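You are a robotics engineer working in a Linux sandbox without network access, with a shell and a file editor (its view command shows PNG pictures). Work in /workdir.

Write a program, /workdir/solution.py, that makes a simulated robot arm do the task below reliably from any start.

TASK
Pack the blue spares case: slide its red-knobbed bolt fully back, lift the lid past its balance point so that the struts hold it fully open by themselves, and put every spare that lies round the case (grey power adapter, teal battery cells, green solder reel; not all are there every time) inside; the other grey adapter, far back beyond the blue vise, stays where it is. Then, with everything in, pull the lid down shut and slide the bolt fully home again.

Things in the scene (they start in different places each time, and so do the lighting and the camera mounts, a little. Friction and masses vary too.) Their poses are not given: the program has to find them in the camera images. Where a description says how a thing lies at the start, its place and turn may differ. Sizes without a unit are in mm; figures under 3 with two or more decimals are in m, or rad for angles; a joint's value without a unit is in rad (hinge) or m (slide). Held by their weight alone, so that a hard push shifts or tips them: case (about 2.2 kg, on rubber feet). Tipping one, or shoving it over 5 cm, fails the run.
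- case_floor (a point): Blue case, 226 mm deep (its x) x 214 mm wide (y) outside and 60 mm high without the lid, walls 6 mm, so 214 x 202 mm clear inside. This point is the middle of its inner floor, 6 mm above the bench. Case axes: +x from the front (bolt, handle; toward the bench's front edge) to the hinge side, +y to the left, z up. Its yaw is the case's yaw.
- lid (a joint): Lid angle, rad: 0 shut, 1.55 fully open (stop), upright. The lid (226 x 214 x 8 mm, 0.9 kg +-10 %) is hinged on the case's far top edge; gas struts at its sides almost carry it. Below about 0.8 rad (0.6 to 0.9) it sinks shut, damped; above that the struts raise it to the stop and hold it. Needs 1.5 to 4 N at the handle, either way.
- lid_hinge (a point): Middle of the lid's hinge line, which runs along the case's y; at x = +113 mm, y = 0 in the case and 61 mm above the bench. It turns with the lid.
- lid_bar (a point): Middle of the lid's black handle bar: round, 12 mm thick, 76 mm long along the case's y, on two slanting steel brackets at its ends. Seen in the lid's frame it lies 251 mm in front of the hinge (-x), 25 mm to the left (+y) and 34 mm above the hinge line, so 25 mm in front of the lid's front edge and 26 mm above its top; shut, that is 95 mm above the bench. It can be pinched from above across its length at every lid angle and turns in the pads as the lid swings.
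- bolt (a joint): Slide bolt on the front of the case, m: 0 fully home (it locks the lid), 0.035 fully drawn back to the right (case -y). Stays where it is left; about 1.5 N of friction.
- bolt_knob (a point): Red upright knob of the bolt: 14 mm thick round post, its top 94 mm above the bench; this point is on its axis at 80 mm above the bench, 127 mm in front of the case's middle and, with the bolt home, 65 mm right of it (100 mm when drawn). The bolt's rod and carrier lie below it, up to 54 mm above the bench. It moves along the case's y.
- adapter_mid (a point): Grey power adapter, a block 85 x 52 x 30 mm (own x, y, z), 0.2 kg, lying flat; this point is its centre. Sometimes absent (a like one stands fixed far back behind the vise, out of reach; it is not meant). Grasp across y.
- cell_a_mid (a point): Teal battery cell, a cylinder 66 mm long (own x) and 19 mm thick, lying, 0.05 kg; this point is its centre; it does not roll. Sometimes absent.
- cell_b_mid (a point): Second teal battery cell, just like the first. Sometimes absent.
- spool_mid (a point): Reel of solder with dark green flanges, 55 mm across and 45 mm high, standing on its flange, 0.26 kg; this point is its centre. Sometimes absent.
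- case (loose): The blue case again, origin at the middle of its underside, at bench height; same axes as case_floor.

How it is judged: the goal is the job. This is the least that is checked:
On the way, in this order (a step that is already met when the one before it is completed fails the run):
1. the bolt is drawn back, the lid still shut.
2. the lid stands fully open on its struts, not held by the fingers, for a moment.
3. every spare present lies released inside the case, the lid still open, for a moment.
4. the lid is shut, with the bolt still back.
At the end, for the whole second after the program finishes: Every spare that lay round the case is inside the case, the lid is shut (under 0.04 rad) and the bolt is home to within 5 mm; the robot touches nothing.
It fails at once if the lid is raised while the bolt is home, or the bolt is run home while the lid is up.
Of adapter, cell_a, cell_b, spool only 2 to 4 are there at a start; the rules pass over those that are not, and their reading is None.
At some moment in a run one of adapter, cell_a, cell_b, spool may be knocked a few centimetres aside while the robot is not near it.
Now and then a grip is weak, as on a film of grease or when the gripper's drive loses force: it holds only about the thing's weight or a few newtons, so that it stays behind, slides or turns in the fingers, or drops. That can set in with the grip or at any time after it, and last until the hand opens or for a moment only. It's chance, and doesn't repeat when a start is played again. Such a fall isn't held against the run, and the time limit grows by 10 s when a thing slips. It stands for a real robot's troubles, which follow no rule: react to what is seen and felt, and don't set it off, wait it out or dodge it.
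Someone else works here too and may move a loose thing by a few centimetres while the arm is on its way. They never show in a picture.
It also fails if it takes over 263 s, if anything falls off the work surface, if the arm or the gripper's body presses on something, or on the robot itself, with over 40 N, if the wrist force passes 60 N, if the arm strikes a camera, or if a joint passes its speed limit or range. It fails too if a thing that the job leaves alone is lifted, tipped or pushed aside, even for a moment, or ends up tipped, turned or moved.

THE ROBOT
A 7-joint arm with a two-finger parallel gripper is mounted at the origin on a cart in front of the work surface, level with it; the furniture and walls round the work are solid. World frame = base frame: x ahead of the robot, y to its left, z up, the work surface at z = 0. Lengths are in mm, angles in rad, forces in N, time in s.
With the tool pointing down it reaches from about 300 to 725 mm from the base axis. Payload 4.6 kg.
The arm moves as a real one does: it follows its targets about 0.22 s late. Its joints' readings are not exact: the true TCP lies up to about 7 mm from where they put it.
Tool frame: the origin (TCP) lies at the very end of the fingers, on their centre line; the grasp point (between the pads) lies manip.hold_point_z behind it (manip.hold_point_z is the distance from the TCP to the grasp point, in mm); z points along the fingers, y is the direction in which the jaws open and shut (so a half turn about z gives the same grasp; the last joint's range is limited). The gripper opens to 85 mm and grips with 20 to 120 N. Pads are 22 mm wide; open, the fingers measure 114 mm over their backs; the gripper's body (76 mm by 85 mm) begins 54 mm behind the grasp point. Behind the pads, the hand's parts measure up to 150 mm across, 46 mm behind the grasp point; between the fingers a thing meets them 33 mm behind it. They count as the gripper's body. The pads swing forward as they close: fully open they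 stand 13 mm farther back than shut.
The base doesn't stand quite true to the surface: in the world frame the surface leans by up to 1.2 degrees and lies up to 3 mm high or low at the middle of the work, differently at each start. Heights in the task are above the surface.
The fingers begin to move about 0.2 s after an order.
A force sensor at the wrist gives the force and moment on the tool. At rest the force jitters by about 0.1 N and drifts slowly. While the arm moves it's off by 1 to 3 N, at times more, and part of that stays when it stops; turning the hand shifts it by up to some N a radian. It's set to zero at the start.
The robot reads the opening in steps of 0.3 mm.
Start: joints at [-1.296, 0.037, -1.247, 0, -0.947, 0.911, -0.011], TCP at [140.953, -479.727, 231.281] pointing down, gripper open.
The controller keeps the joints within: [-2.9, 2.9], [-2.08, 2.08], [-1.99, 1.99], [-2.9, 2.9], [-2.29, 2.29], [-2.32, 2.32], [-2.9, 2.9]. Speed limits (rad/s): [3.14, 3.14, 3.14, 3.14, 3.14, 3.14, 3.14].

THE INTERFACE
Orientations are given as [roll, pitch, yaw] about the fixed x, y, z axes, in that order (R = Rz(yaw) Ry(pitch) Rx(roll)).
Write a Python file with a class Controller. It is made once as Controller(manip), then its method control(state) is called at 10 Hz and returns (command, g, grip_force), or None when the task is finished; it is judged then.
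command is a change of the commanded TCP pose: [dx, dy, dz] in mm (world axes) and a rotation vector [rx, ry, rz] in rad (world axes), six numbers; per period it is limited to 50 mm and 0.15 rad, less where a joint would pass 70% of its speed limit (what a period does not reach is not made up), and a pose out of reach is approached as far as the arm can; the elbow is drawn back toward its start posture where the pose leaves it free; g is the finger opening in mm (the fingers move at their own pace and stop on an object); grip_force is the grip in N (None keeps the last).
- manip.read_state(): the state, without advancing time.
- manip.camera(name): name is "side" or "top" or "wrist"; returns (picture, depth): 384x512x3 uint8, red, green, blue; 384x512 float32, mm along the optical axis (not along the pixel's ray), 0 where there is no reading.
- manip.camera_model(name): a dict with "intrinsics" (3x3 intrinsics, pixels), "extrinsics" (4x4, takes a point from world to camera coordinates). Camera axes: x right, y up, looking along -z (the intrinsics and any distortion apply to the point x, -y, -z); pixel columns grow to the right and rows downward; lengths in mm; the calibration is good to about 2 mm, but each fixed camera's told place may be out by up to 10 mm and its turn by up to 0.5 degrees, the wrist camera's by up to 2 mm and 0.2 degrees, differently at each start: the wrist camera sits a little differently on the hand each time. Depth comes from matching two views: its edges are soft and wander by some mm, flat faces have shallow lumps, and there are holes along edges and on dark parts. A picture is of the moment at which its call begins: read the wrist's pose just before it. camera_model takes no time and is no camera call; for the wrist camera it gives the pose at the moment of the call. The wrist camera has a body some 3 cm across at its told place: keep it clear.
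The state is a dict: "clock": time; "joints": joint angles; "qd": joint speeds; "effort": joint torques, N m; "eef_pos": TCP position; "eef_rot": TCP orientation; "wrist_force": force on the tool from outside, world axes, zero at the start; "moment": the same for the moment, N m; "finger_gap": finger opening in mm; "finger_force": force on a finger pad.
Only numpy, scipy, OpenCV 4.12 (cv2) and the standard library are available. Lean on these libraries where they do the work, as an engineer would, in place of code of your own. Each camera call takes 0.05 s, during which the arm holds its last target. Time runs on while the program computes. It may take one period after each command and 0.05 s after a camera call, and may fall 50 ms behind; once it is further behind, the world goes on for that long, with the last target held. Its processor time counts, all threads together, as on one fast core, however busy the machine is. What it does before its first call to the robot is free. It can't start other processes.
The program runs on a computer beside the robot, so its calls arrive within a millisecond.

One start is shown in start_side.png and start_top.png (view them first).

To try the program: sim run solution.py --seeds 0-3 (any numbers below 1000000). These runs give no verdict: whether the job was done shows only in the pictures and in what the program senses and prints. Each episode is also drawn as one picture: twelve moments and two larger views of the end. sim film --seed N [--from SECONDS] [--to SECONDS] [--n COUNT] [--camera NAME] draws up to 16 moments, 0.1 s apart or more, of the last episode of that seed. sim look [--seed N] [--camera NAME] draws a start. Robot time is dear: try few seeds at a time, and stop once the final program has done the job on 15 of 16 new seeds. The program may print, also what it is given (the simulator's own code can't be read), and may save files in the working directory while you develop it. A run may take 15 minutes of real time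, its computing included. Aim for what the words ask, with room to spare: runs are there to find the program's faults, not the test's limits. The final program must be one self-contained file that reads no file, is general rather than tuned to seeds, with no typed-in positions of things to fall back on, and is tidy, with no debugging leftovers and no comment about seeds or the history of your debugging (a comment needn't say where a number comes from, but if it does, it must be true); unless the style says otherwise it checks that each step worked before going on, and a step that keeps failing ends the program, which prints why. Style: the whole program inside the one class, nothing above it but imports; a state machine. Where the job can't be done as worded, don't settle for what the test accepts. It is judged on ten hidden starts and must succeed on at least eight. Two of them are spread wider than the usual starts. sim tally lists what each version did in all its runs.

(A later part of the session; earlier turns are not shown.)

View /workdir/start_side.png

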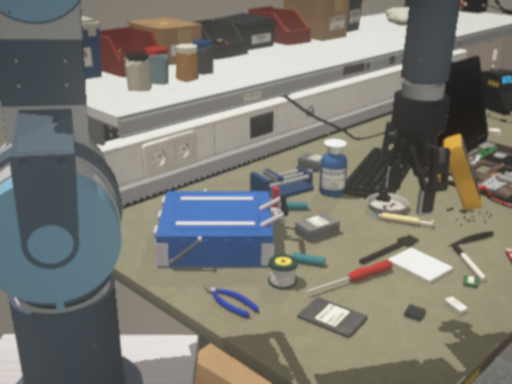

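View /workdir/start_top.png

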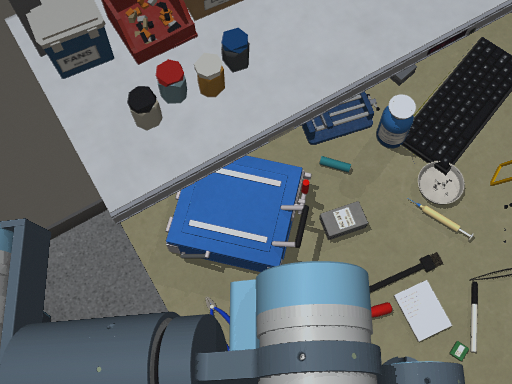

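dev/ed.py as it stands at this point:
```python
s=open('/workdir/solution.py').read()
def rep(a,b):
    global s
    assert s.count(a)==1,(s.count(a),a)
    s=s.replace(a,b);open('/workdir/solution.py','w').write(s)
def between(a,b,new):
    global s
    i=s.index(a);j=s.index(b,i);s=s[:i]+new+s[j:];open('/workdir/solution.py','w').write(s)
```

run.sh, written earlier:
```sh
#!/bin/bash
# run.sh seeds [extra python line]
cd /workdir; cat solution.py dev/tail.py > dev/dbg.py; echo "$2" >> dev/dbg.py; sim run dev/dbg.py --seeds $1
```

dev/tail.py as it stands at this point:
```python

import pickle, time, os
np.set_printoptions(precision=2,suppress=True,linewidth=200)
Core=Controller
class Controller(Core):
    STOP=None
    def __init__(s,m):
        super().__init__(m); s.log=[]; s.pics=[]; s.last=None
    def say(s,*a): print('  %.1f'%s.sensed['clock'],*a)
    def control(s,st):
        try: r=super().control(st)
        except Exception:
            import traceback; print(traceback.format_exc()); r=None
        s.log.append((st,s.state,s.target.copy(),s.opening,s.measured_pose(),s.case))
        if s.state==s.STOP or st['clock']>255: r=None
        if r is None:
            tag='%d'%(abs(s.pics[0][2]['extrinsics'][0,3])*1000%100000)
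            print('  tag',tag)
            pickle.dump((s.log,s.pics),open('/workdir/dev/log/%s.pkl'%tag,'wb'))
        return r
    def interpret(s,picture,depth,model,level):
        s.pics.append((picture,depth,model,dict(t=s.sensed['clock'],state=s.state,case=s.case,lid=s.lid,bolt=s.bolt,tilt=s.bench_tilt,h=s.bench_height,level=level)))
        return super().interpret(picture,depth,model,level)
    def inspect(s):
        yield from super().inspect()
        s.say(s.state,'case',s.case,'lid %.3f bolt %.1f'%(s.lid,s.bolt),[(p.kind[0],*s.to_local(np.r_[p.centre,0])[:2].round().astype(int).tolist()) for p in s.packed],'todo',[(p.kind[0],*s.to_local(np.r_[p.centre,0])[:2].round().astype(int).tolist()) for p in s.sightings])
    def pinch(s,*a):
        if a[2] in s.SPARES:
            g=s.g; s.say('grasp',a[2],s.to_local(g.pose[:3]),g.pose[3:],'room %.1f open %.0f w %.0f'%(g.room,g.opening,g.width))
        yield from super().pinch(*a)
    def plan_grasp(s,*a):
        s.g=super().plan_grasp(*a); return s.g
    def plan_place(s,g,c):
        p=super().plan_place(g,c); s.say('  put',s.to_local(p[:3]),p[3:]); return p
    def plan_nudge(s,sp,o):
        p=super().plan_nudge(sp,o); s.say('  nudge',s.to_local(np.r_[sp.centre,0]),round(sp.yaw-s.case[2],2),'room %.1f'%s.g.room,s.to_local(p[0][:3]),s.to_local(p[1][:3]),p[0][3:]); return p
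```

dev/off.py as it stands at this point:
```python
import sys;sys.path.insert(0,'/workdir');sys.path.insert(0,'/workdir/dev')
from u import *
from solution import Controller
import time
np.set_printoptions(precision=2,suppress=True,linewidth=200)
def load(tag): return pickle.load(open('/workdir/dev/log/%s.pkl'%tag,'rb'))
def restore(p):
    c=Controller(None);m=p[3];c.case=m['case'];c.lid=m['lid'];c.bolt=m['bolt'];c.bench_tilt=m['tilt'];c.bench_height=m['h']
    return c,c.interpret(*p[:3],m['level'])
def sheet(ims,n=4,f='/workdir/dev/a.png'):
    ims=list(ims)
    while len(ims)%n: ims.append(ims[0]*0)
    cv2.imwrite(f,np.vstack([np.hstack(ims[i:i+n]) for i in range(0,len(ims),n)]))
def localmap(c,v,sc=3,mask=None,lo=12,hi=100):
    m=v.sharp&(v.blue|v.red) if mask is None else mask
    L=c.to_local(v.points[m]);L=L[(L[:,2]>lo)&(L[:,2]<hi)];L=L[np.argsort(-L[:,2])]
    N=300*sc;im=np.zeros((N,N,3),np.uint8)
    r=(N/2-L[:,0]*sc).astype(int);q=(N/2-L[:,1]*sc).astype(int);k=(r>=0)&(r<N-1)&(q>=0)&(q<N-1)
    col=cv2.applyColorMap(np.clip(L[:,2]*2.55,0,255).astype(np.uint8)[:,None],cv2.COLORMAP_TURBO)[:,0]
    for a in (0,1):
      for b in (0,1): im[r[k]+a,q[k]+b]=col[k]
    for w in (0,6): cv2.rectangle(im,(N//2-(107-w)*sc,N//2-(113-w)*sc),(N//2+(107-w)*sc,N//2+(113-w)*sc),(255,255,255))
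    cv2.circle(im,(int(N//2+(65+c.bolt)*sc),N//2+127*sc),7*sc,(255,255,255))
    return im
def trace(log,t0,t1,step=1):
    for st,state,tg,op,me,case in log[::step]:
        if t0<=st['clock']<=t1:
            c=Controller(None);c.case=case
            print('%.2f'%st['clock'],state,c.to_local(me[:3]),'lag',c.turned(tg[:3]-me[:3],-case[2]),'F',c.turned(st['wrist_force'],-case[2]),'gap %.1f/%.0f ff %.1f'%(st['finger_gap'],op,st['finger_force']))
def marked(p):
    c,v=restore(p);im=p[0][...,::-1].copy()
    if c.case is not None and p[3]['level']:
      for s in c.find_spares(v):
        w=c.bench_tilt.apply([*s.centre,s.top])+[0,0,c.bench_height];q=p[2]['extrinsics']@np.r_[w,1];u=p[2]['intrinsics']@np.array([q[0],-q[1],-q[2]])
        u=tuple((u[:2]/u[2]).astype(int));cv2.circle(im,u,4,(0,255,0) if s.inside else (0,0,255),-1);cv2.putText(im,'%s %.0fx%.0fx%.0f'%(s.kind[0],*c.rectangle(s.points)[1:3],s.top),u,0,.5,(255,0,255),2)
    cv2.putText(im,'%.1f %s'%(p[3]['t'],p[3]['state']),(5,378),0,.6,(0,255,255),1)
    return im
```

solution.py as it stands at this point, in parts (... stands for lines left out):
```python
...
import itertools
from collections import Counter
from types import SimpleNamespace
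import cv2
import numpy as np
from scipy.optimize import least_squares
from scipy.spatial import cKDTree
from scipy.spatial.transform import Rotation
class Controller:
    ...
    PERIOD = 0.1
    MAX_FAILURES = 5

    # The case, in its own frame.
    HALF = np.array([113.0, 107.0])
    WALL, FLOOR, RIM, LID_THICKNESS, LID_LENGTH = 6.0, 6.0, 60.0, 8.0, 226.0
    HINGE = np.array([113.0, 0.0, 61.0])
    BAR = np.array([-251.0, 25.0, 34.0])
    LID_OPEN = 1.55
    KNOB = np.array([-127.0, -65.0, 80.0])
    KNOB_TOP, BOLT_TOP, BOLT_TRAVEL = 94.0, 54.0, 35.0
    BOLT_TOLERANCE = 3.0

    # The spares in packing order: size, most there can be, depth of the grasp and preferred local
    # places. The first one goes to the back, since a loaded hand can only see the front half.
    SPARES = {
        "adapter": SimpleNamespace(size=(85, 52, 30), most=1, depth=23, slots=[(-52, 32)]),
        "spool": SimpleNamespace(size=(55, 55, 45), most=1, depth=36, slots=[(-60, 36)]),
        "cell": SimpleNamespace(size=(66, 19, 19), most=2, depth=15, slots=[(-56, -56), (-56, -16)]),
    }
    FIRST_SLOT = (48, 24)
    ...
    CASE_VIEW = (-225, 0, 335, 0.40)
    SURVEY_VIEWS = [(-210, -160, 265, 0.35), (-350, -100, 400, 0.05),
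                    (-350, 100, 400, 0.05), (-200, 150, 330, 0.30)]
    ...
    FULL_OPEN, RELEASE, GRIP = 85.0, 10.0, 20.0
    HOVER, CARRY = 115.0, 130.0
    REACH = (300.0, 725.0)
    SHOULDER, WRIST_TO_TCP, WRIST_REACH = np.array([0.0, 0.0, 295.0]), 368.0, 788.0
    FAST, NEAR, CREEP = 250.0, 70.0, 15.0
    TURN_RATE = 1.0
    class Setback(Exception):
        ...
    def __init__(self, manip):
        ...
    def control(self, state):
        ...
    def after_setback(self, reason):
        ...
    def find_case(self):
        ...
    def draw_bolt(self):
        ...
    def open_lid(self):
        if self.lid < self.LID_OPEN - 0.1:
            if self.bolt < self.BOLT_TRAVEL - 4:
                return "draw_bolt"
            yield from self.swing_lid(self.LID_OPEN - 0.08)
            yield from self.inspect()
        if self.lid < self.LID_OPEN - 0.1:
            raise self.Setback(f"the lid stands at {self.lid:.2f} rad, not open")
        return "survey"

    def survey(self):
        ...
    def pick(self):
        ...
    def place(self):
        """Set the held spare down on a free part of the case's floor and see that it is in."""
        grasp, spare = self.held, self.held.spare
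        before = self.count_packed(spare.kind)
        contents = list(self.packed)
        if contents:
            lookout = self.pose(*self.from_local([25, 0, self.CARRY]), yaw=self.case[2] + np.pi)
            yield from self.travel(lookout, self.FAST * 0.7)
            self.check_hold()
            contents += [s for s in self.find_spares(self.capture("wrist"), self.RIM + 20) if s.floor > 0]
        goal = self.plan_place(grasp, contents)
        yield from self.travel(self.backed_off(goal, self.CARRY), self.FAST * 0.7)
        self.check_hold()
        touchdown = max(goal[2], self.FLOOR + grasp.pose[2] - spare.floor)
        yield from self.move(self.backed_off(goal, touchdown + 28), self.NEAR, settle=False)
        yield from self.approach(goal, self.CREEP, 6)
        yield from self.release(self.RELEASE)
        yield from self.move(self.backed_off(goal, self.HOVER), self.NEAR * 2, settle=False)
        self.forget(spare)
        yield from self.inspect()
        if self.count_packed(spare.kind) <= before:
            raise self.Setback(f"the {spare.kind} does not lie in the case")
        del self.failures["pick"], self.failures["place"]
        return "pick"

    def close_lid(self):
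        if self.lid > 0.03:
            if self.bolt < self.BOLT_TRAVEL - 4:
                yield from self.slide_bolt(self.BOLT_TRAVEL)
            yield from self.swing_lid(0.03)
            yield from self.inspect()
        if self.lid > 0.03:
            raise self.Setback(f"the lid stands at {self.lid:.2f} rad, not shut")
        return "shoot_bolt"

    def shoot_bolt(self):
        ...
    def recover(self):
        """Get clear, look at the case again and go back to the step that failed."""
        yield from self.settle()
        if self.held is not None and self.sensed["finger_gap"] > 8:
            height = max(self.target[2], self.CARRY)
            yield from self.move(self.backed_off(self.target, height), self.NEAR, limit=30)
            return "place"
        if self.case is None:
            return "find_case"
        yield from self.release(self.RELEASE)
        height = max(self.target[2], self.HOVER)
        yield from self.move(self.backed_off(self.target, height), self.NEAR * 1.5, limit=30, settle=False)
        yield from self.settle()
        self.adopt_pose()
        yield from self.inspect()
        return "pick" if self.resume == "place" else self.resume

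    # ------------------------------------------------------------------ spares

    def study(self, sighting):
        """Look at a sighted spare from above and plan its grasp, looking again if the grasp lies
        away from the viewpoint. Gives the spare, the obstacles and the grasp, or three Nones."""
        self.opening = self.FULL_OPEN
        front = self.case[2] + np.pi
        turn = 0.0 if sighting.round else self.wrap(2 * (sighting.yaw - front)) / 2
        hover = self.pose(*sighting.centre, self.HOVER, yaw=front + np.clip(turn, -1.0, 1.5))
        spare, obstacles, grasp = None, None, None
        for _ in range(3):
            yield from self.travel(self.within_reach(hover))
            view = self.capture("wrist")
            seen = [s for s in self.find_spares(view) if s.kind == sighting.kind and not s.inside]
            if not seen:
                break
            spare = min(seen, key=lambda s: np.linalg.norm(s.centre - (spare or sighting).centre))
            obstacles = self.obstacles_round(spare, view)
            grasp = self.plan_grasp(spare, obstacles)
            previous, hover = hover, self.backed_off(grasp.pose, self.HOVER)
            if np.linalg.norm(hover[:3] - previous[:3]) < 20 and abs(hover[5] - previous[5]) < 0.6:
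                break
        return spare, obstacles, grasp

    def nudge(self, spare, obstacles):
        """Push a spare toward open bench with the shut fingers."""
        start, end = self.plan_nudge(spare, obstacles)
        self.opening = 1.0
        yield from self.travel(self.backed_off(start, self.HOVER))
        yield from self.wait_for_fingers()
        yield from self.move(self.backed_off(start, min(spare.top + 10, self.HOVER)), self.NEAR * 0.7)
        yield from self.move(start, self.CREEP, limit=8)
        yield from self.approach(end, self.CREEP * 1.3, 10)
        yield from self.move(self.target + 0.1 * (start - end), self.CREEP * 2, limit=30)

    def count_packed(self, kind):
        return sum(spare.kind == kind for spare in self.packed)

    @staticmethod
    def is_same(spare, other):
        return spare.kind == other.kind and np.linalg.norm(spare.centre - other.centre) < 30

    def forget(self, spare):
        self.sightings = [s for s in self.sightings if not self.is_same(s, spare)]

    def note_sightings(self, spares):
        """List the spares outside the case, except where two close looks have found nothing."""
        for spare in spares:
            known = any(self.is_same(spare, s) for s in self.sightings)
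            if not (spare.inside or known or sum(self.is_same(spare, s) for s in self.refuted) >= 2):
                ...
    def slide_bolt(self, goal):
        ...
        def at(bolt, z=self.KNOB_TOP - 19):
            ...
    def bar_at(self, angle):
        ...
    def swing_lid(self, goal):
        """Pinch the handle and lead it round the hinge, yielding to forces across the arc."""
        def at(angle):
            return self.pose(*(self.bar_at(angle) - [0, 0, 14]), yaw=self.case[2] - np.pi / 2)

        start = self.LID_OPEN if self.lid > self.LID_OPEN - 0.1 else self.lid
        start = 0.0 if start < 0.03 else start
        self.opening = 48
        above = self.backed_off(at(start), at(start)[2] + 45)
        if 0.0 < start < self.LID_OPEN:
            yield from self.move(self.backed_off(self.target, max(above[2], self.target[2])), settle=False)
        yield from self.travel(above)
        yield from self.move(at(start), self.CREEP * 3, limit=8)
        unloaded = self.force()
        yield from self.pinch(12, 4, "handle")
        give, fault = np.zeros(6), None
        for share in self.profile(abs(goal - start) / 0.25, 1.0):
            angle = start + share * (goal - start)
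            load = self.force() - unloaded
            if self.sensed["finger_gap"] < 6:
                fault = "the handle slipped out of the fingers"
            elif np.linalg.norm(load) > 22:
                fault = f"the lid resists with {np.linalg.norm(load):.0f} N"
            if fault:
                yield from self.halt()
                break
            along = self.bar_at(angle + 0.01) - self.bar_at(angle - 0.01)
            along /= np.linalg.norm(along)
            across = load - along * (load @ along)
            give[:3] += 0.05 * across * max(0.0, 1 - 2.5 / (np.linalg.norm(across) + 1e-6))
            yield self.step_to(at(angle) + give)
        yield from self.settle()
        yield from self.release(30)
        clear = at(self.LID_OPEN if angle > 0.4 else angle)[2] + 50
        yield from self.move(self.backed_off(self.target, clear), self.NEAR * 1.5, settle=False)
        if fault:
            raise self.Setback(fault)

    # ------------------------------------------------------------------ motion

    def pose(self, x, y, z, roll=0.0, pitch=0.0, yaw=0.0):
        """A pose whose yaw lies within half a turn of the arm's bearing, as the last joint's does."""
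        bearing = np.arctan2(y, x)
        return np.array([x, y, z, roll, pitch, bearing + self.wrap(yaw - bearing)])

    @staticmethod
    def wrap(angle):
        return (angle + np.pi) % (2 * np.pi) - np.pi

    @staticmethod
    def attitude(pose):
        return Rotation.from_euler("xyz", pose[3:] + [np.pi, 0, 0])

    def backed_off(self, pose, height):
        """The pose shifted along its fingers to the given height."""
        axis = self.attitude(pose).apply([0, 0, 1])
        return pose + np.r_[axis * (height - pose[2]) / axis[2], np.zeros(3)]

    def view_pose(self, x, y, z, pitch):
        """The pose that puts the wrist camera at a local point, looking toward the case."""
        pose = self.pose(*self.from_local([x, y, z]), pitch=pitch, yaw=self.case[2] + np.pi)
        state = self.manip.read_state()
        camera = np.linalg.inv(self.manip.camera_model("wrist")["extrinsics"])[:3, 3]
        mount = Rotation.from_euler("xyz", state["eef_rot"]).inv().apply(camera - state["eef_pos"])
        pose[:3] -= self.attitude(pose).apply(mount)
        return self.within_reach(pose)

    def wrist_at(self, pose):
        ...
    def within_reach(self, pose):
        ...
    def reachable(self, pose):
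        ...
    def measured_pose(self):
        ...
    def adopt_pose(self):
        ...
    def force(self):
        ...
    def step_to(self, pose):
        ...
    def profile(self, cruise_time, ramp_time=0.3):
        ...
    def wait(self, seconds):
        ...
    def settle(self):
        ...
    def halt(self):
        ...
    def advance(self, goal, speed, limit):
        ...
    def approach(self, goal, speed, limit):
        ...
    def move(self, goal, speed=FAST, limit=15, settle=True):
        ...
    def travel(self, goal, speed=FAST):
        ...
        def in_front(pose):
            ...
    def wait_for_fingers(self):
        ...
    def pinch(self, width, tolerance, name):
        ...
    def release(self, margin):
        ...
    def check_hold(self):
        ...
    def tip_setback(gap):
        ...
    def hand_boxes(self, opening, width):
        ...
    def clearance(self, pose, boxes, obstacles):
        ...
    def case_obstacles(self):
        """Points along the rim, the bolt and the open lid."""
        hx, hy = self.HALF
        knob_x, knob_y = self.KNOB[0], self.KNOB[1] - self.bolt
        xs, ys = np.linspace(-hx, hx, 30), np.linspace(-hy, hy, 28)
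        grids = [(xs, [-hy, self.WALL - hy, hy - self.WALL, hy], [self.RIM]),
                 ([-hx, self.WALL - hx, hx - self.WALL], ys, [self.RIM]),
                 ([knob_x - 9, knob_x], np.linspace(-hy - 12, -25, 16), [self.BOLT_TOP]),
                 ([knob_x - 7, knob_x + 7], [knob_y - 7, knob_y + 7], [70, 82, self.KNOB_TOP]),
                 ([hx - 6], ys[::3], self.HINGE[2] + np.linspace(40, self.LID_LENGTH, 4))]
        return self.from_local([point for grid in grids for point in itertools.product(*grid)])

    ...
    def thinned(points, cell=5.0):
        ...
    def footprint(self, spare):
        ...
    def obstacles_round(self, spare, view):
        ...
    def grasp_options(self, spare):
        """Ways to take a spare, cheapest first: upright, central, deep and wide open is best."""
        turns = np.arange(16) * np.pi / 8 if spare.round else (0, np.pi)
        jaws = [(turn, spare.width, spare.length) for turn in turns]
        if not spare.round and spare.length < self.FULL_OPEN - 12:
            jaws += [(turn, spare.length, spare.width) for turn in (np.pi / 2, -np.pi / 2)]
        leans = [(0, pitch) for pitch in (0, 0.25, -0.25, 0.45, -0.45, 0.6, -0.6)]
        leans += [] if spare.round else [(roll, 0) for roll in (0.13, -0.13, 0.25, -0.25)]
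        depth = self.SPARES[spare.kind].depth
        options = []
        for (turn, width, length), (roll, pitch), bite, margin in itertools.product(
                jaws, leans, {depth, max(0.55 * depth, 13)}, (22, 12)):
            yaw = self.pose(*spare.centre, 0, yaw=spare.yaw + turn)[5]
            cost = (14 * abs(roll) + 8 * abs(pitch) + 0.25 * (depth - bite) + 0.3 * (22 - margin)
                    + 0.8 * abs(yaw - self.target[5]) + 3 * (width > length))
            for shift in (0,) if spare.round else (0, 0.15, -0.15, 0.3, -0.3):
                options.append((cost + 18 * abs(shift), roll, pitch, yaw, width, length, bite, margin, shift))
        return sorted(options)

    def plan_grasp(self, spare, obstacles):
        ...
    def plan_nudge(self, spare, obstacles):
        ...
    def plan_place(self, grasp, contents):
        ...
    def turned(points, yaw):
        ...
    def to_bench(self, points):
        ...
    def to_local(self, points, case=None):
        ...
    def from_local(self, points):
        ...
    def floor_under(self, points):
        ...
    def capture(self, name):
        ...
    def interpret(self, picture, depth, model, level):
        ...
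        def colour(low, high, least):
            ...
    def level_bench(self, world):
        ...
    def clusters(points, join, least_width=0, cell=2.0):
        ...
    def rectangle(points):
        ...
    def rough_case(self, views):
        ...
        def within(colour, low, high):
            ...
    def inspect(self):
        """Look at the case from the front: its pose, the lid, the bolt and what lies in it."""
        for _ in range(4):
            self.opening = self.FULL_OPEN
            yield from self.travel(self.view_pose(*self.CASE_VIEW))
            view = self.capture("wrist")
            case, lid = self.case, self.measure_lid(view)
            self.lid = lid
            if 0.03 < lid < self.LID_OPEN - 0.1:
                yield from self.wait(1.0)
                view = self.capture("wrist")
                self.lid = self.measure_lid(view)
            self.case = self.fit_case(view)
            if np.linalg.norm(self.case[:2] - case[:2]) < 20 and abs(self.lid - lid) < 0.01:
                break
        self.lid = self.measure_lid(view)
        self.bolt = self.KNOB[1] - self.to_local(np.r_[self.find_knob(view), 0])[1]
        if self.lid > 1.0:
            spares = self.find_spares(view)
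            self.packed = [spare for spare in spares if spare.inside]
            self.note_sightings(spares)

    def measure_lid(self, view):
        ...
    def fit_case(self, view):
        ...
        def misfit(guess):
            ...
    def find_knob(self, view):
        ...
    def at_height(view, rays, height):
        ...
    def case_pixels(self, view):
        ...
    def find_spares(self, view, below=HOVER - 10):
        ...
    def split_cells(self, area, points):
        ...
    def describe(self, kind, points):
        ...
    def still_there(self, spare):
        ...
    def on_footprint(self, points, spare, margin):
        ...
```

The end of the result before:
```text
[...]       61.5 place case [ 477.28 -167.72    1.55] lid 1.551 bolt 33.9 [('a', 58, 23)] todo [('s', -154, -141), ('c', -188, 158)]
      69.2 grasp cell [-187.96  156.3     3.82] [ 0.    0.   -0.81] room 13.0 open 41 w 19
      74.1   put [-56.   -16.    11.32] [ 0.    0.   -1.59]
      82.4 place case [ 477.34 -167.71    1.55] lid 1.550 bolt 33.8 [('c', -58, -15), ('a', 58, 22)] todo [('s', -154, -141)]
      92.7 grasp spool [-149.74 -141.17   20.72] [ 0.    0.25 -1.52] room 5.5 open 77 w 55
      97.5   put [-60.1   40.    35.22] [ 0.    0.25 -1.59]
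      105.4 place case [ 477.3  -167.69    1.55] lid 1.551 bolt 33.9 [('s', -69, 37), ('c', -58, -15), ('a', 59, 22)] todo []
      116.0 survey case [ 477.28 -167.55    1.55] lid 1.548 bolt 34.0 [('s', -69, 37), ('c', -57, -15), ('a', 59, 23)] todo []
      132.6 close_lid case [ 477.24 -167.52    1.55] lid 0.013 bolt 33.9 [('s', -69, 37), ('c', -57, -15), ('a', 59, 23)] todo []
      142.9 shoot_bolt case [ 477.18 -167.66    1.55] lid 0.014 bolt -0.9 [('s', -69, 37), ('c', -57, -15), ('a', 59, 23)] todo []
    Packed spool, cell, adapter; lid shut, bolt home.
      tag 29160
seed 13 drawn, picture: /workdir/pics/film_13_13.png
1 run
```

```bash
cd /workdir; python3 - <<'E'
import sys;sys.path.insert(0,'dev')
from off import *
log,pics=load(29160)
trace(log,49.5,51,2);trace(log,56,59,3);trace(log,92,94,3);trace(log,100,103.5,3)
sheet([marked(p) for p in pics if 38<p[3]['t']<107][:20])
E
```

View /workdir/dev/a.png

```text
49.55 pick [-166.28  -12.89    9.54] lag [ 0.24 -0.05 -0.92] F [ 1.05 -2.62  0.21] gap 79.8/80 ff 0.0
49.75 pick [-166.25  -12.96    8.99] lag [ 0.21  0.02 -0.37] F [ 0.94 -2.41  0.43] gap 79.8/0 ff 0.0
49.95 pick [-166.32  -13.06    8.87] lag [ 0.28  0.12 -0.25] F [ 0.81 -2.47  0.35] gap 79.8/0 ff 0.0
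50.15 pick [-166.34  -13.15    8.9 ] lag [ 0.3   0.2  -0.28] F [-0.03 -2.02 15.72] gap 54.7/0 ff 19.0
50.35 pick [-166.32  -13.15    8.92] lag [ 0.28  0.21 -0.3 ] F [-1.27 -1.98 14.91] gap 54.5/0 ff 18.8
50.55 pick [-166.32  -13.16    8.95] lag [-0.37  0.01  2.33] F [-1.38 -2.1  12.96] gap 54.5/0 ff 19.0
50.75 pick [-166.35  -13.21    9.41] lag [-1.42 -0.28  6.32] F [ 0.58 -2.62 -1.93] gap 54.2/0 ff 20.6
50.95 pick [-166.76  -13.49   13.02] lag [-1.23 -0.07  3.6 ] F [ 0.88 -2.42 -2.51] gap 54.2/0 ff 20.7
56.25 place [22.34 23.99 48.16] lag [ 0.16  0.01 -5.72] F [ 0.52 -0.42 -2.54] gap 54.2/0 ff 20.7
56.55 place [22.31 23.9  42.83] lag [ 0.19  0.1  -4.81] F [ 0.78 -0.2  -2.64] gap 54.2/0 ff 20.7
56.85 place [22.32 23.95 38.44] lag [ 0.18  0.05 -4.84] F [ 0.69 -0.14 -2.63] gap 54.2/0 ff 20.7
57.15 place [22.36 23.95 34.01] lag [ 0.14  0.05 -4.83] F [ 0.68 -0.09 -1.93] gap 54.2/0 ff 20.8
57.45 place [22.36 23.96 29.58] lag [ 0.14  0.04 -4.83] F [ 0.63 -0.21 -2.27] gap 54.2/0 ff 20.8
57.75 place [22.36 23.95 25.17] lag [ 0.14  0.05 -4.84] F [ 0.24 -0.36 -2.  ] gap 54.2/0 ff 20.8
58.05 place [22.25 23.69 21.51] lag [-0.03 -0.04  0.5 ] F [-1.29  4.06 21.04] gap 54.2/0 ff 21.7
58.35 place [22.09 23.12 20.82] lag [0.13 0.53 1.18] F [0.93 0.9  8.97] gap 54.2/0 ff 18.7
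58.65 place [22.3  23.59 21.36] lag [-0.09  0.06  0.65] F [ 0.12 -0.35 -1.53] gap 54.2/64 ff 20.6
58.95 place [22.14 23.65 23.8 ] lag [ 0.16  0.09 24.77] F [ 0.67 -0.21 -0.45] gap 64.1/64 ff 0.0
92.18 pick [-150.89 -141.32   24.72] lag [ 1.06  0.14 -3.62] F [-0.36 -0.38  0.25] gap 76.9/77 ff 0.0
92.48 pick [-150.18 -141.32   22.02] lag [ 0.44  0.15 -1.31] F [-0.43 -0.39  0.25] gap 76.9/77 ff 0.0
92.78 pick [-149.94 -141.19   21.07] lag [ 0.2   0.02 -0.36] F [-0.27 -0.46  0.41] gap 76.9/0 ff 0.0
93.08 pick [-149.83 -141.05   20.8 ] lag [ 0.09 -0.12 -0.08] F [-0.96  2.15  7.37] gap 53.7/0 ff 19.6
93.38 pick [-149.82 -141.04   20.83] lag [-0.6  -0.18  2.55] F [-1.61 -0.04  3.07] gap 53.7/0 ff 20.4
93.68 pick [-150.19 -141.47   23.5 ] lag [-1.58  0.16  5.22] F [ 0.05 -0.42 -2.57] gap 53.7/0 ff 21.5
93.98 pick [-151.77 -141.41   28.3 ] lag [-2.88 -0.09 11.67] F [-0.12 -0.18 -2.65] gap 53.7/0 ff 21.5
100.03 place [-76.04  39.88  97.6 ] lag [  5.38   0.12 -21.03] F [-0.07 -0.34 -2.42] gap 53.7/0 ff 21.6
100.33 place [-70.94  39.8   77.66] lag [  3.69   0.2  -14.44] F [-0.28 -0.54 -1.83] gap 53.7/0 ff 21.6
100.63 place [-67.73  39.92  65.03] lag [ 1.19  0.08 -4.62] F [-0.04  0.13 -2.38] gap 53.7/0 ff 21.6
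100.93 place [-66.8   39.93  60.83] lag [ 1.34  0.07 -4.62] F [ 0.11 -0.11 -2.42] gap 53.7/0 ff 21.6
101.23 place [-65.74  40.    56.61] lag [ 1.35  0.   -4.59] F [ 0.19 -0.05 -2.15] gap 53.7/0 ff 21.6
101.53 place [-64.7   40.04  52.39] lag [ 1.39 -0.04 -4.57] F [ 0.03 -0.16 -2.54] gap 53.7/0 ff 21.6
101.83 place [-63.68  40.07  48.17] lag [ 1.44 -0.07 -4.56] F [-0.    0.01 -2.1 ] gap 53.7/0 ff 21.6
102.13 place [-62.67  40.12  43.97] lag [ 1.5  -0.12 -4.55] F [-0.21 -0.17 -2.3 ] gap 53.7/0 ff 21.6
102.43 place [-61.45  40.    39.8 ] lag [ 1.23 -0.   -4.12] F [ 0.28 -0.41 -2.45] gap 53.7/0 ff 21.6
102.73 place [-60.51  39.99  36.3 ] lag [ 0.41  0.01 -1.09] F [-0.36 -0.37 -2.47] gap 53.7/0 ff 21.6
103.03 place [-60.32  39.98  35.52] lag [ 0.23  0.02 -0.3 ] F [-0.24 -0.29 -2.65] gap 53.7/64 ff 21.6
103.33 place [-60.27  39.94  35.49] lag [-3.22  0.06 13.02] F [-0.24 -0.48  0.02] gap 63.5/64 ff 0.0
```

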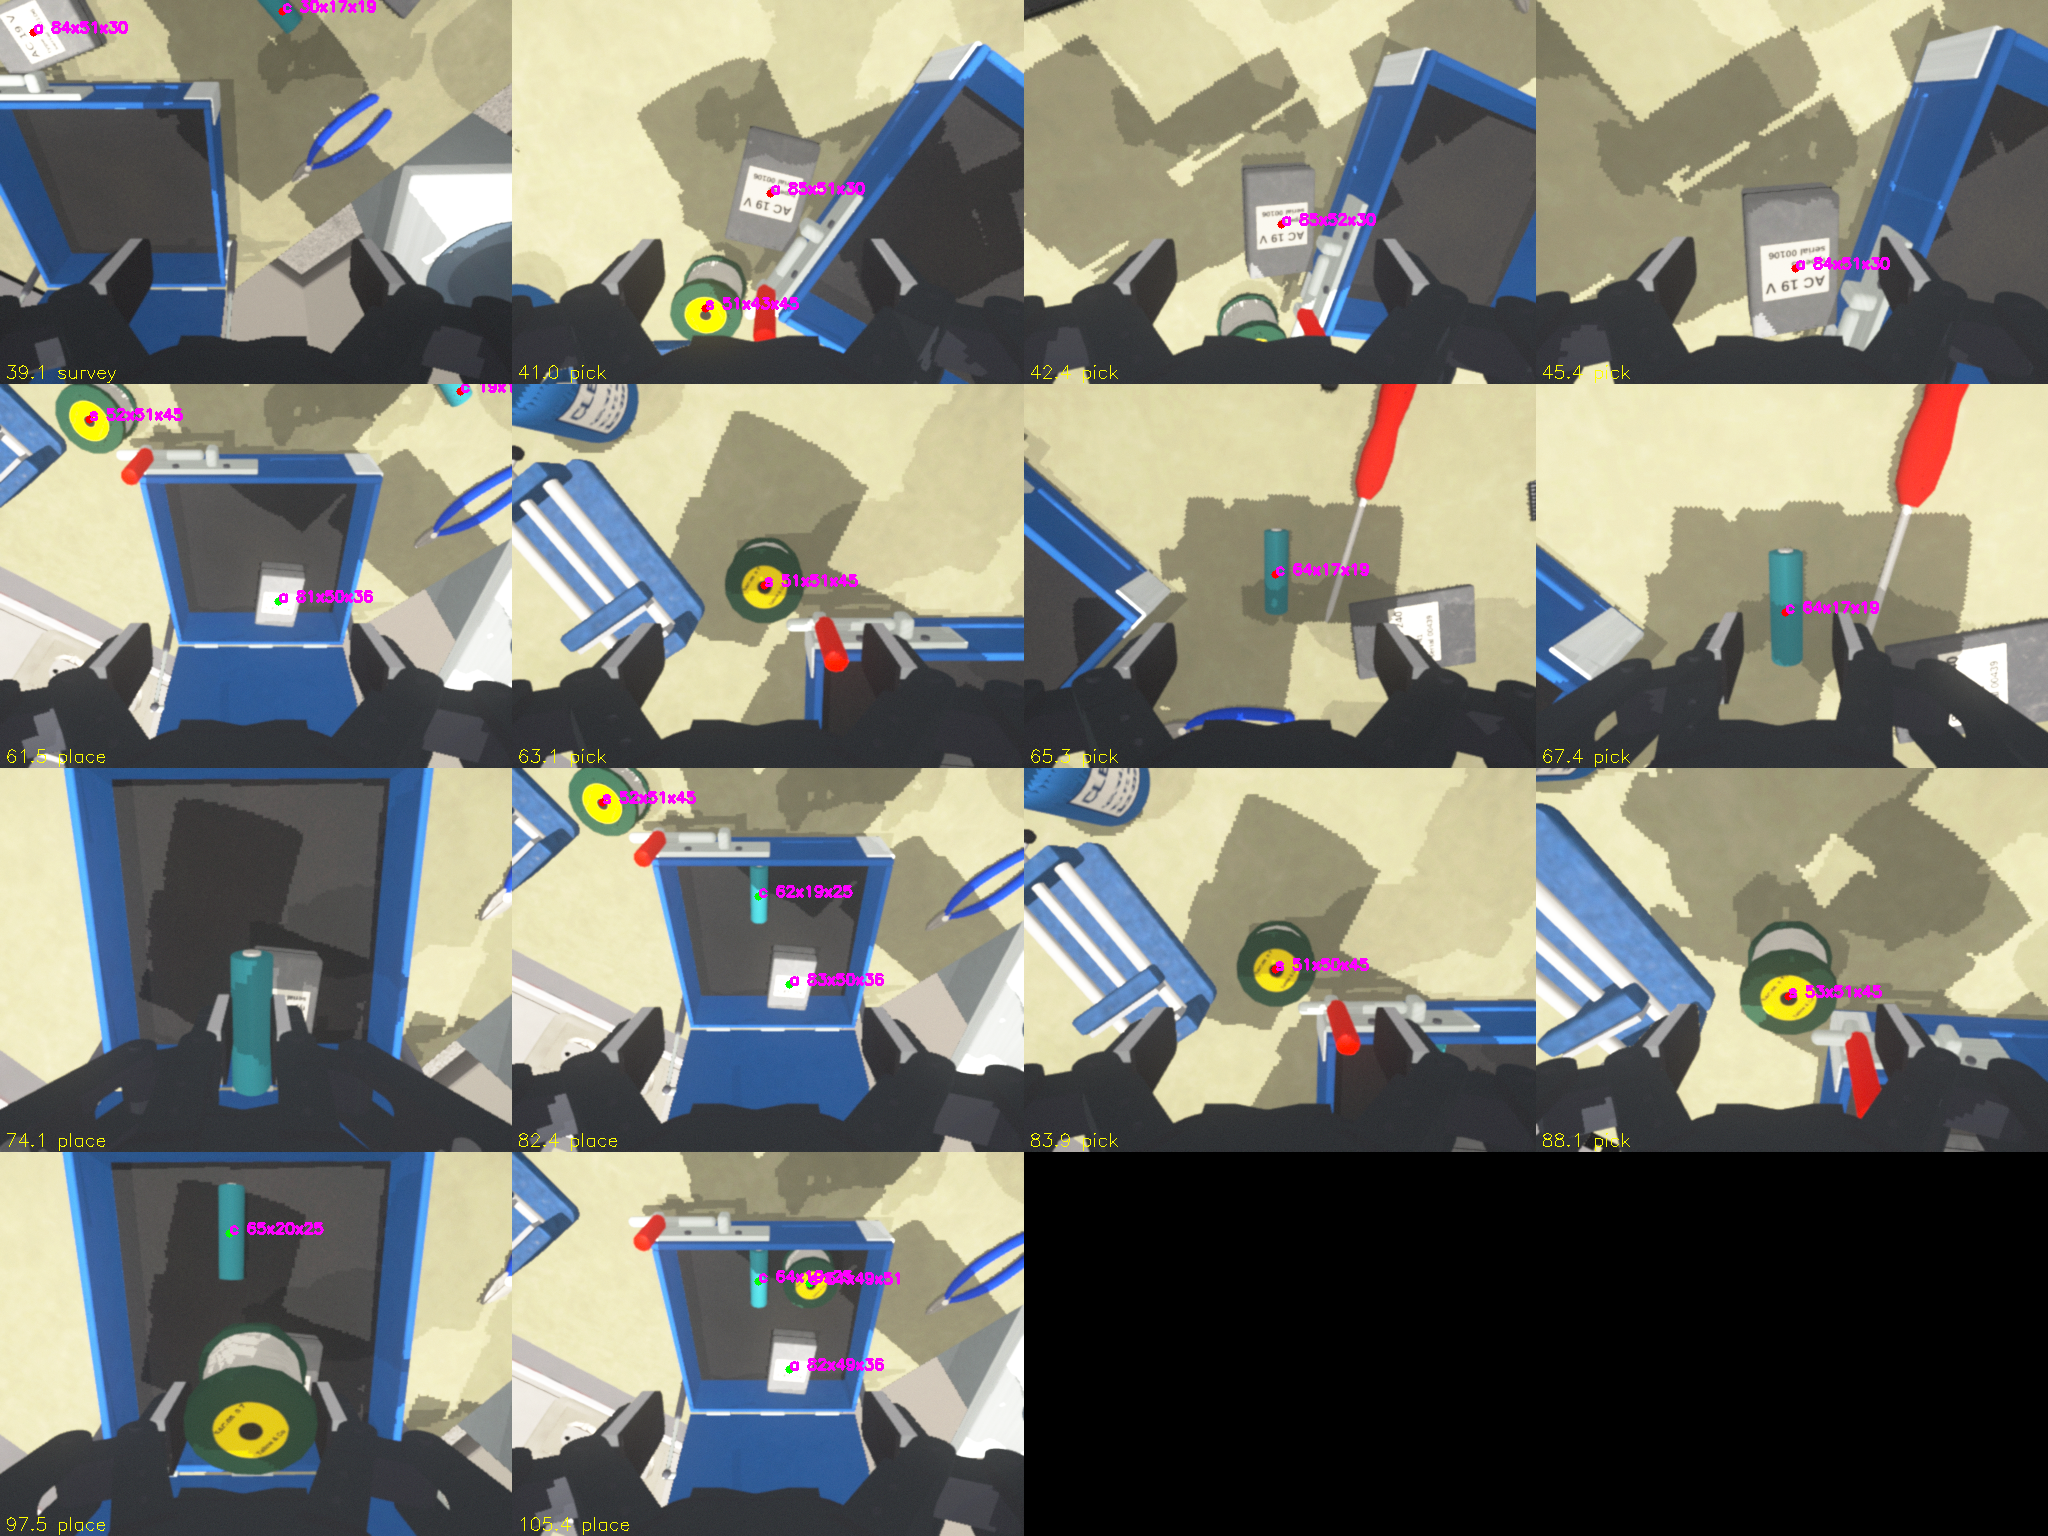

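```bash
cd /workdir; python3 - <<'E'
import sys;sys.path.insert(0,'dev')
from ed import *
rep("self.travel(self.backed_off(goal, self.CARRY), self.FAST * 0.7)","self.travel(self.above(goal, self.CARRY), self.FAST * 0.7)")
rep("self.backed_off(goal, touchdown + 28)","self.above(goal, touchdown + 28)")
rep("self.backed_off(goal, self.HOVER), self.NEAR * 2","self.above(goal, self.HOVER), self.NEAR * 2")
rep('''    def view_pose(self''','''    @staticmethod
    def above(pose, height):
        """The pose shifted straight up to the given height."""
        return np.r_[pose[:2], height, pose[3:]]

    def view_pose(self''')
rep("self.backed_off(self.target, height), self.NEAR, limit=30","self.above(self.target, height), self.NEAR, limit=30")
rep('''        above = self.backed_off(at(start), at(start)[2] + 45)
        if 0.0 < start < self.LID_OPEN:
            yield from self.move(self.backed_off(self.target, max(above[2], self.target[2])), settle=False)
        yield from self.travel(above)
''','''        hover = self.above(at(start), at(start)[2] + 45)
        if 0.0 < start < self.LID_OPEN:
            yield from self.move(self.above(self.target, max(hover[2], self.target[2])), settle=False)
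        yield from self.travel(hover)
''')
rep('''                 ([knob_x - 9, knob_x]''','''                 (xs[::2], [-hy, hy], [15, 38]), ([-hx], ys[::2], [15, 38]),
                 ([knob_x - 9, knob_x]''')
rep("Points along the rim, the bolt and the open lid.","Points on the rim, the walls, the bolt and the open lid.")
E
dev/run.sh 3-6 | cut -c1-210
```

```text
seed 3: stopped at 115.65 s: the program stopped with an error, or used up its computing time (115.65 s)
  peaks (forces smoothed over 0.04 s; joint_speed as a share of its limit): {'wrist_N': 19.63, 'joint_speed': 0.34}; upsets: ['case was moved 25 mm at 1.8 s', 'cell_b knocked at 32.2 s']
  printed:
    Traceback (most recent call last):
      File "/workdir/dev/dbg.py", line 976, in control
        pickle.dump((s.log,s.pics),open('/workdir/dev/log/%s.pkl'%tag,'wb'))
        ~~~~~~~~~~~^^^^^^^^^^^^^^^^^^^^^^^^^^^^^^^^^^^^^^^^^^^^^^^^^^^^^^^^^
    OSError: [Errno 27] File too large
      3.5 find_case case [ 436.31 -120.7     1.6 ] lid 0.017 bolt 1.1 [] todo []
      13.1 draw_bolt case [ 436.37 -120.51    1.6 ] lid 0.017 bolt 34.6 [] todo []
      29.4 open_lid case [ 436.18 -122.45    1.6 ] lid 1.573 bolt 34.7 [] todo []
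      42.2 grasp adapter [-259.66   15.72    2.99] [ 0.  0. -1.] room 51.6 open 74 w 52
      44.8   put [48.   24.   10.49] [ 0.    0.   -1.55]
      54.6 place case [ 436.19 -122.46    1.6 ] lid 1.573 bolt 34.7 [('a', 45, 24)] todo [('c', -125, -74)]
      76.1 survey case [ 436.18 -122.31    1.6 ] lid 1.570 bolt 34.6 [('a', 44, 25)] todo []
    76.1 s, survey: 1 spares in the case, missing {}
      77.7 recover case [ 436.17 -122.49    1.6 ] lid 1.573 bolt 34.6 [('a', 46, 24)] todo []
      86.1 survey case [ 436.18 -122.42    1.6 ] lid 1.570 bolt 34.6 [('a', 44, 25)] todo []
    86.1 s, survey: 1 spares in the case, missing {}
      87.7 recover case [ 436.15 -122.49    1.6 ] lid 1.572 bolt 34.7 [('a', 44, 24)] todo []
      95.8 survey case [ 436.16 -122.47    1.6 ] lid 1.571 bolt 34.8 [('a', 45, 24)] todo []
    95.8 s, survey: 1 spares in the case, missing {}
      97.3 recover case [ 436.14 -122.59    1.6 ] lid 1.576 bolt 34.7 [('a', 44, 25)] todo []
      105.7 survey case [ 436.15 -122.34    1.6 ] lid 1.571 bolt 34.6 [('a', 44, 25)] todo []
    105.7 s, survey: 1 spares in the case, missing {}
      107.2 recover case [ 436.12 -122.39    1.6 ] lid 1.572 bolt 34.7 [('a', 44, 24)] todo []
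      115.6 survey case [ 436.16 -122.48    1.6 ] lid 1.572 bolt 34.8 [('a', 45, 25)] todo []
    115.6 s, survey: 1 spares in the case, missing {}
    Giving up: survey keeps failing (1 spares in the case, missing {}).
      tag 32850
seed 4: ran (154.3 s, 0.65 s of it while the program computed)
  peaks (forces smoothed over 0.04 s; joint_speed as a share of its limit): {'wrist_N': 15.72, 'joint_speed': 0.34}
  printed:
      2.7 find_case case [ 501.4  -138.37    1.54] lid 0.016 bolt -0.3 [] todo []
      12.7 draw_bolt case [ 501.53 -138.17    1.54] lid 0.016 bolt 34.6 [] todo []
      29.1 open_lid case [ 501.46 -139.73    1.54] lid 1.572 bolt 34.8 [] todo [('c', -149, 166)]
      43.4 grasp adapter [-223.22   34.4     2.99] [ 0.    0.   -1.16] room 19.8 open 74 w 52
      45.9   put [48.   24.   10.49] [ 0.   0.  -1.6]
      55.6 place case [ 501.45 -139.62    1.54] lid 1.570 bolt 34.8 [('a', 46, 24)] todo [('s', -315, -38), ('c', -209, -56), ('c', -151, 167)]
      61.8 grasp spool [-314.61  -36.17    4.37] [ 0.    0.   -1.59] room 69.2 open 77 w 55
      67.0   put [-64.    24.    11.87] [ 0.   0.  -1.6]
      75.2 place case [ 501.49 -139.73    1.54] lid 1.569 bolt 34.7 [('s', -64, 24), ('a', 46, 24)] todo [('c', -209, -56), ('c', -150, 167)]
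      81.0 grasp cell [-208.49  -57.31    3.82] [ 0.    0.   -0.76] room 15.5 open 41 w 19
      85.8   put [-16.   -40.    11.32] [ 0.   0.  -1.6]
      94.4 place case [ 501.46 -139.86    1.54] lid 1.571 bolt 34.7 [('s', -63, 23), ('c', -16, -40), ('a', 46, 24)] todo [('c', -150, 167)]
      100.8 grasp cell [-146.82  168.38    3.82] [ 0.    0.   -2.86] room 34.6 open 41 w 19
      105.5   put [ 56.   -48.    11.32] [ 0.   0.  -1.6]
      115.6 place case [ 501.47 -139.76    1.54] lid 1.569 bolt 34.7 [('s', -64, 23), ('c', 56, -48), ('c', -14, -41), ('a', 46, 25)] todo []
      126.0 survey case [ 501.46 -139.69    1.54] lid 1.568 bolt 34.7 [('s', -65, 24), ('c', -16, -41), ('c', 54, -48), ('a', 46, 24)] todo []
      142.7 close_lid case [ 501.14 -139.32    1.54] lid 0.016 bolt 34.6 [('s', -65, 24), ('c', -16, -41), ('c', 53, -49), ('a', 46, 23)] todo []
      152.9 shoot_bolt case [ 501.   -139.4     1.54] lid 0.016 bolt -0.6 [('s', -65, 24), ('c', -16, -41), ('c', 53, -49), ('a', 46, 23)] todo []
    Packed spool, cell, cell, adapter; lid shut, bolt home.
      tag 9287
seed 5: ran (135.57 s, 0.52 s of it while the program computed)
  peaks (forces smoothed over 0.04 s; joint_speed as a share of its limit): {'wrist_N': 16.54, 'joint_speed': 0.35}; upsets: ['cell_b knocked at 54.2 s']
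  printed:
      2.7 find_case case [ 495.58 -139.83    1.5 ] lid 0.014 bolt -0.5 [] todo []
      12.9 draw_bolt case [ 495.66 -139.86    1.5 ] lid 0.014 bolt 33.9 [] todo []
      29.4 open_lid case [ 495.41 -142.23    1.5 ] lid 1.551 bolt 34.1 [] todo [('c', -154, -123)]
      44.0 grasp adapter [-231.64  -23.97    2.99] [ 0.    0.   -2.39] room 44.3 open 74 w 52
      46.5   put [48.   24.   10.49] [ 0.    0.   -1.64]
      56.3 place case [ 495.41 -142.52    1.5 ] lid 1.554 bolt 34.2 [('a', 45, 25)] todo [('c', -156, -122), ('c', -211, 154)]
      63.7 grasp cell [-171.44 -105.4     9.56] [ 0.    0.6  -2.31] room 12.3 open 41 w 19
      68.9   put [-58.48 -16.    33.06] [ 0.    0.6  -1.64]
      77.0 place case [ 495.38 -142.49    1.5 ] lid 1.554 bolt 33.9 [('c', -42, -13), ('a', 45, 24)] todo [('c', -211, 154)]
      83.6 grasp cell [-246.53  133.33    3.82] [ 0.    0.   -1.78] room 28.8 open 41 w 19
      88.8   put [-56.    40.    11.32] [ 0.    0.   -1.64]
      97.0 place case [ 495.42 -142.41    1.5 ] lid 1.552 bolt 34.1 [('c', -42, -13), ('c', -58, 41), ('a', 45, 25)] todo []
      107.2 survey case [ 495.39 -142.38    1.5 ] lid 1.552 bolt 34.0 [('c', -57, 40), ('c', -42, -13), ('a', 45, 24)] todo []
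      123.9 close_lid case [ 495.03 -142.16    1.51] lid 0.014 bolt 34.0 [('c', -57, 40), ('c', -43, -13), ('a', 45, 23)] todo []
      134.1 shoot_bolt case [ 495.04 -142.46    1.51] lid 0.014 bolt -0.6 [('c', -57, 40), ('c', -42, -13), ('a', 45, 23)] todo []
    Packed cell, cell, adapter; lid shut, bolt home.
      tag 13292
seed 6: ran (137.9 s, 0.15 s of it while the program computed)
  peaks (forces smoothed over 0.04 s; joint_speed as a share of its limit): {'wrist_N': 19.64, 'joint_speed': 0.46}; upsets: ['adapter knocked at 19.4 s']
  printed:
      2.6 find_case case [ 439.16 -144.57    1.54] lid 0.014 bolt 0.7 [] todo []
      12.8 draw_bolt case [ 439.23 -144.71    1.54] lid 0.014 bolt 34.4 [] todo []
      29.1 open_lid case [ 438.95 -147.02    1.54] lid 1.556 bolt 34.3 [] todo [('c', -99, -160), ('a', -167, 12)]
      47.4 grasp adapter [-167.17   12.05    8.62] [ 0.25  0.   -0.45] room 5.3 open 80 w 52
      49.8   put [48.   24.   15.92] [ 0.   0.  -1.6]
      59.0 place case [ 438.95 -146.98    1.54] lid 1.554 bolt 34.0 [('a', 43, 28)] todo [('c', -98, -161), ('c', -240, -119)]
      67.2 grasp cell [ -96.   -163.68   -3.35] [ 0.    0.   -0.06] room 15.6 open 85 w 66
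      72.5   put [-56.   -16.     4.15] [ 0.   0.  -1.6]
      80.6 place case [ 438.94 -146.86    1.54] lid 1.553 bolt 34.1 [('c', -58, -16), ('a', 44, 27)] todo [('c', -240, -119)]
      86.2 grasp cell [-239.01 -119.28    3.82] [ 0.    0.   -1.29] room 64.0 open 41 w 19
      91.2   put [ -0.   -40.    11.32] [ 0.   0.  -1.6]
      100.1 place case [ 438.95 -146.91    1.54] lid 1.553 bolt 34.2 [('c', -2, -40), ('c', -58, -16), ('a', 43, 27)] todo []
      109.6 survey case [ 438.93 -146.86    1.54] lid 1.553 bolt 34.2 [('c', -3, -40), ('c', -59, -15), ('a', 44, 27)] todo []
      126.3 close_lid case [ 438.71 -147.02    1.55] lid 0.014 bolt 34.2 [('c', -2, -40), ('c', -59, -15), ('a', 44, 27)] todo []
      136.5 shoot_bolt case [ 438.5  -146.77    1.55] lid 0.014 bolt -0.8 [('c', -3, -40), ('c', -59, -16), ('a', 44, 27)] todo []
    Packed cell, cell, adapter; lid shut, bolt home.
      tag 54167
seed 3 drawn, picture: /workdir/pics/film_17_3.png
seed 4 drawn, picture: /workdir/pics/film_17_4.png
seed 5 drawn, picture: /workdir/pics/film_17_5.png
seed 6 drawn, picture: /workdir/pics/film_17_6.png
4 run
```

```bash
cd /workdir; python3 - <<'E'
import sys;sys.path.insert(0,'dev')
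from ed import *
between("    def study(self","    def nudge(self",'''    def viewpoints(self, sighting):
        """Two poses from which to look at a spare, the better first: from above, and aslant from
        the side away from the case, which shows what lies under the bolt."""
        local = self.to_local(np.r_[sighting.centre, 0])[:2]
        outward = local - np.clip(local, -self.HALF, self.HALF)
        distance = np.linalg.norm(outward)
        aligned = 0.0 if sighting.round else self.wrap(2 * (sighting.yaw - self.case[2])) / 2
        facing = np.arctan2(-outward[1], -outward[0]) if distance > 0 else 0.0
        poses = [self.pose(*sighting.centre, 10, 0, pitch, self.case[2] + np.pi + np.clip(turn, -1.0, 1.5))
                 for pitch, turn in ((0.0, aligned), (0.3, facing))]
        return [self.backed_off(pose, self.HOVER) for pose in poses[::-1 if 0 < distance < 40 else 1]]

    def study(self, sighting):
        """Look closely at a sighted spare and plan its grasp, looking again if the grasp lies
        away from the viewpoint. Gives the spare, the obstacles and the grasp, or three Nones."""
        self.opening = self.FULL_OPEN
        spare, obstacles, grasp = None, None, None
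        hover, second_choice = self.viewpoints(sighting)
        for look in range(3):
            yield from self.travel(self.within_reach(hover))
            view = self.capture("wrist")
            seen = [s for s in self.find_spares(view) if s.kind == sighting.kind and not s.inside]
            if not seen:
                if look > 0:
                    break
                hover = second_choice
                continue
            spare = min(seen, key=lambda s: np.linalg.norm(s.centre - (spare or sighting).centre))
            obstacles = self.obstacles_round(spare, view)
            grasp = self.plan_grasp(spare, obstacles)
            previous, hover = hover, self.backed_off(grasp.pose, self.HOVER)
            if np.linalg.norm(hover[:3] - previous[:3]) < 20 and abs(hover[5] - previous[5]) < 0.6:
                break
        return spare, obstacles, grasp

''')
rep("+ 3 * (width > length))","+ 3 * (width > length) + 1.5 * (pitch < 0))")
rep("    LID_OPEN = 1.55\n","    LID_OPEN = 1.55\n    SEEN_SHUT, SEEN_OPEN = 0.035, 1.45\n")
s=open('solution.py').read()
s=s.replace("self.LID_OPEN - 0.1","self.SEEN_OPEN").replace("self.lid > 0.03:","self.lid > self.SEEN_SHUT:").replace("start < 0.03 ","start < self.SEEN_SHUT ").replace("if 0.03 < lid","if self.SEEN_SHUT < lid")
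open('solution.py','w').write(s)
t=open('dev/tail.py').read()
t=t.replace("s.pics.append((picture,depth,","s.pics.append((picture,(depth*20).clip(0,65535).astype(np.uint16),").replace("(s.log,s.pics),","(s.log,s.pics[:60]),")
open('dev/tail.py','w').write(t)
t=open('dev/off.py').read()
t=t.replace("def load(tag): return pickle.load(open('/workdir/dev/log/%s.pkl'%tag,'rb'))","def load(tag):\n    l,p=pickle.load(open('/workdir/dev/log/%s.pkl'%tag,'rb'))\n    return l,[(a,b.astype(np.float32)/20 if b.dtype==np.uint16 else b,c,d) for a,b,c,d in p]")
open('dev/off.py','w').write(t)
E
dev/run.sh 3 | cut -c1-210
```

```text
seed 3: ran (155.97 s, 1.17 s of it while the program computed)
  peaks (forces smoothed over 0.04 s; joint_speed as a share of its limit): {'wrist_N': 19.63, 'joint_speed': 0.34}; upsets: ['case was moved 25 mm at 1.8 s', 'cell_b knocked at 32.2 s']
  printed:
      3.5 find_case case [ 436.31 -120.7     1.6 ] lid 0.017 bolt 1.1 [] todo []
      13.1 draw_bolt case [ 436.37 -120.51    1.6 ] lid 0.017 bolt 34.6 [] todo []
      29.4 open_lid case [ 436.18 -122.45    1.6 ] lid 1.573 bolt 34.7 [] todo []
      42.2 grasp adapter [-259.66   15.72    2.99] [ 0.  0. -1.] room 51.6 open 74 w 52
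      44.8   put [48.   24.   10.49] [ 0.    0.   -1.55]
      54.6 place case [ 436.19 -122.46    1.6 ] lid 1.573 bolt 34.7 [('a', 45, 24)] todo [('c', -125, -74)]
      57.9   nudge [-123.86  -79.46    0.  ] -1.52 room 1.0 [-126.53  -24.53   10.  ] [-150.52  -74.02   10.  ] [ 0.   0.6 -1.5]
    68.2 s, pick: no room for the fingers at the cell; pushed it aside
      73.1 recover case [ 436.14 -122.51    1.6 ] lid 1.573 bolt 34.7 [('a', 45, 25)] todo [('c', -124, -80)]
      78.6   nudge [-114.83 -115.51    0.  ] -0.89 room 0.6 [ -80.08 -158.14   10.  ] [-112.49 -144.93   10.  ] [0.   0.3  0.71]
    87.3 s, pick: no room for the fingers at the cell; pushed it aside
      92.5 recover case [ 436.15 -122.5     1.6 ] lid 1.574 bolt 34.7 [('a', 45, 23)] todo [('c', -115, -115), ('c', -137, -90)]
      104.7 grasp cell [-108.73 -130.04    8.12] [0.   0.45 0.57] room 4.5 open 31 w 19
      110.6   put [-26.17 -24.    15.62] [ 0.    0.45 -1.54]
      119.0 place case [ 436.2 -122.5    1.6] lid 1.571 bolt 34.6 [('c', 3, -26), ('a', 46, 25)] todo []
      127.6 survey case [ 436.19 -122.45    1.6 ] lid 1.572 bolt 34.7 [('c', 4, -25), ('a', 46, 24)] todo []
      144.2 close_lid case [ 435.94 -122.13    1.6 ] lid 0.017 bolt 34.8 [('c', 3, -26), ('a', 46, 24)] todo []
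      154.5 shoot_bolt case [ 435.86 -122.4     1.6 ] lid 0.017 bolt -0.7 [('c', 3, -26), ('a', 46, 24)] todo []
    Packed cell, adapter; lid shut, bolt home.
      tag 32850
seed 3 drawn, picture: /workdir/pics/film_18_3.png
1 run
```

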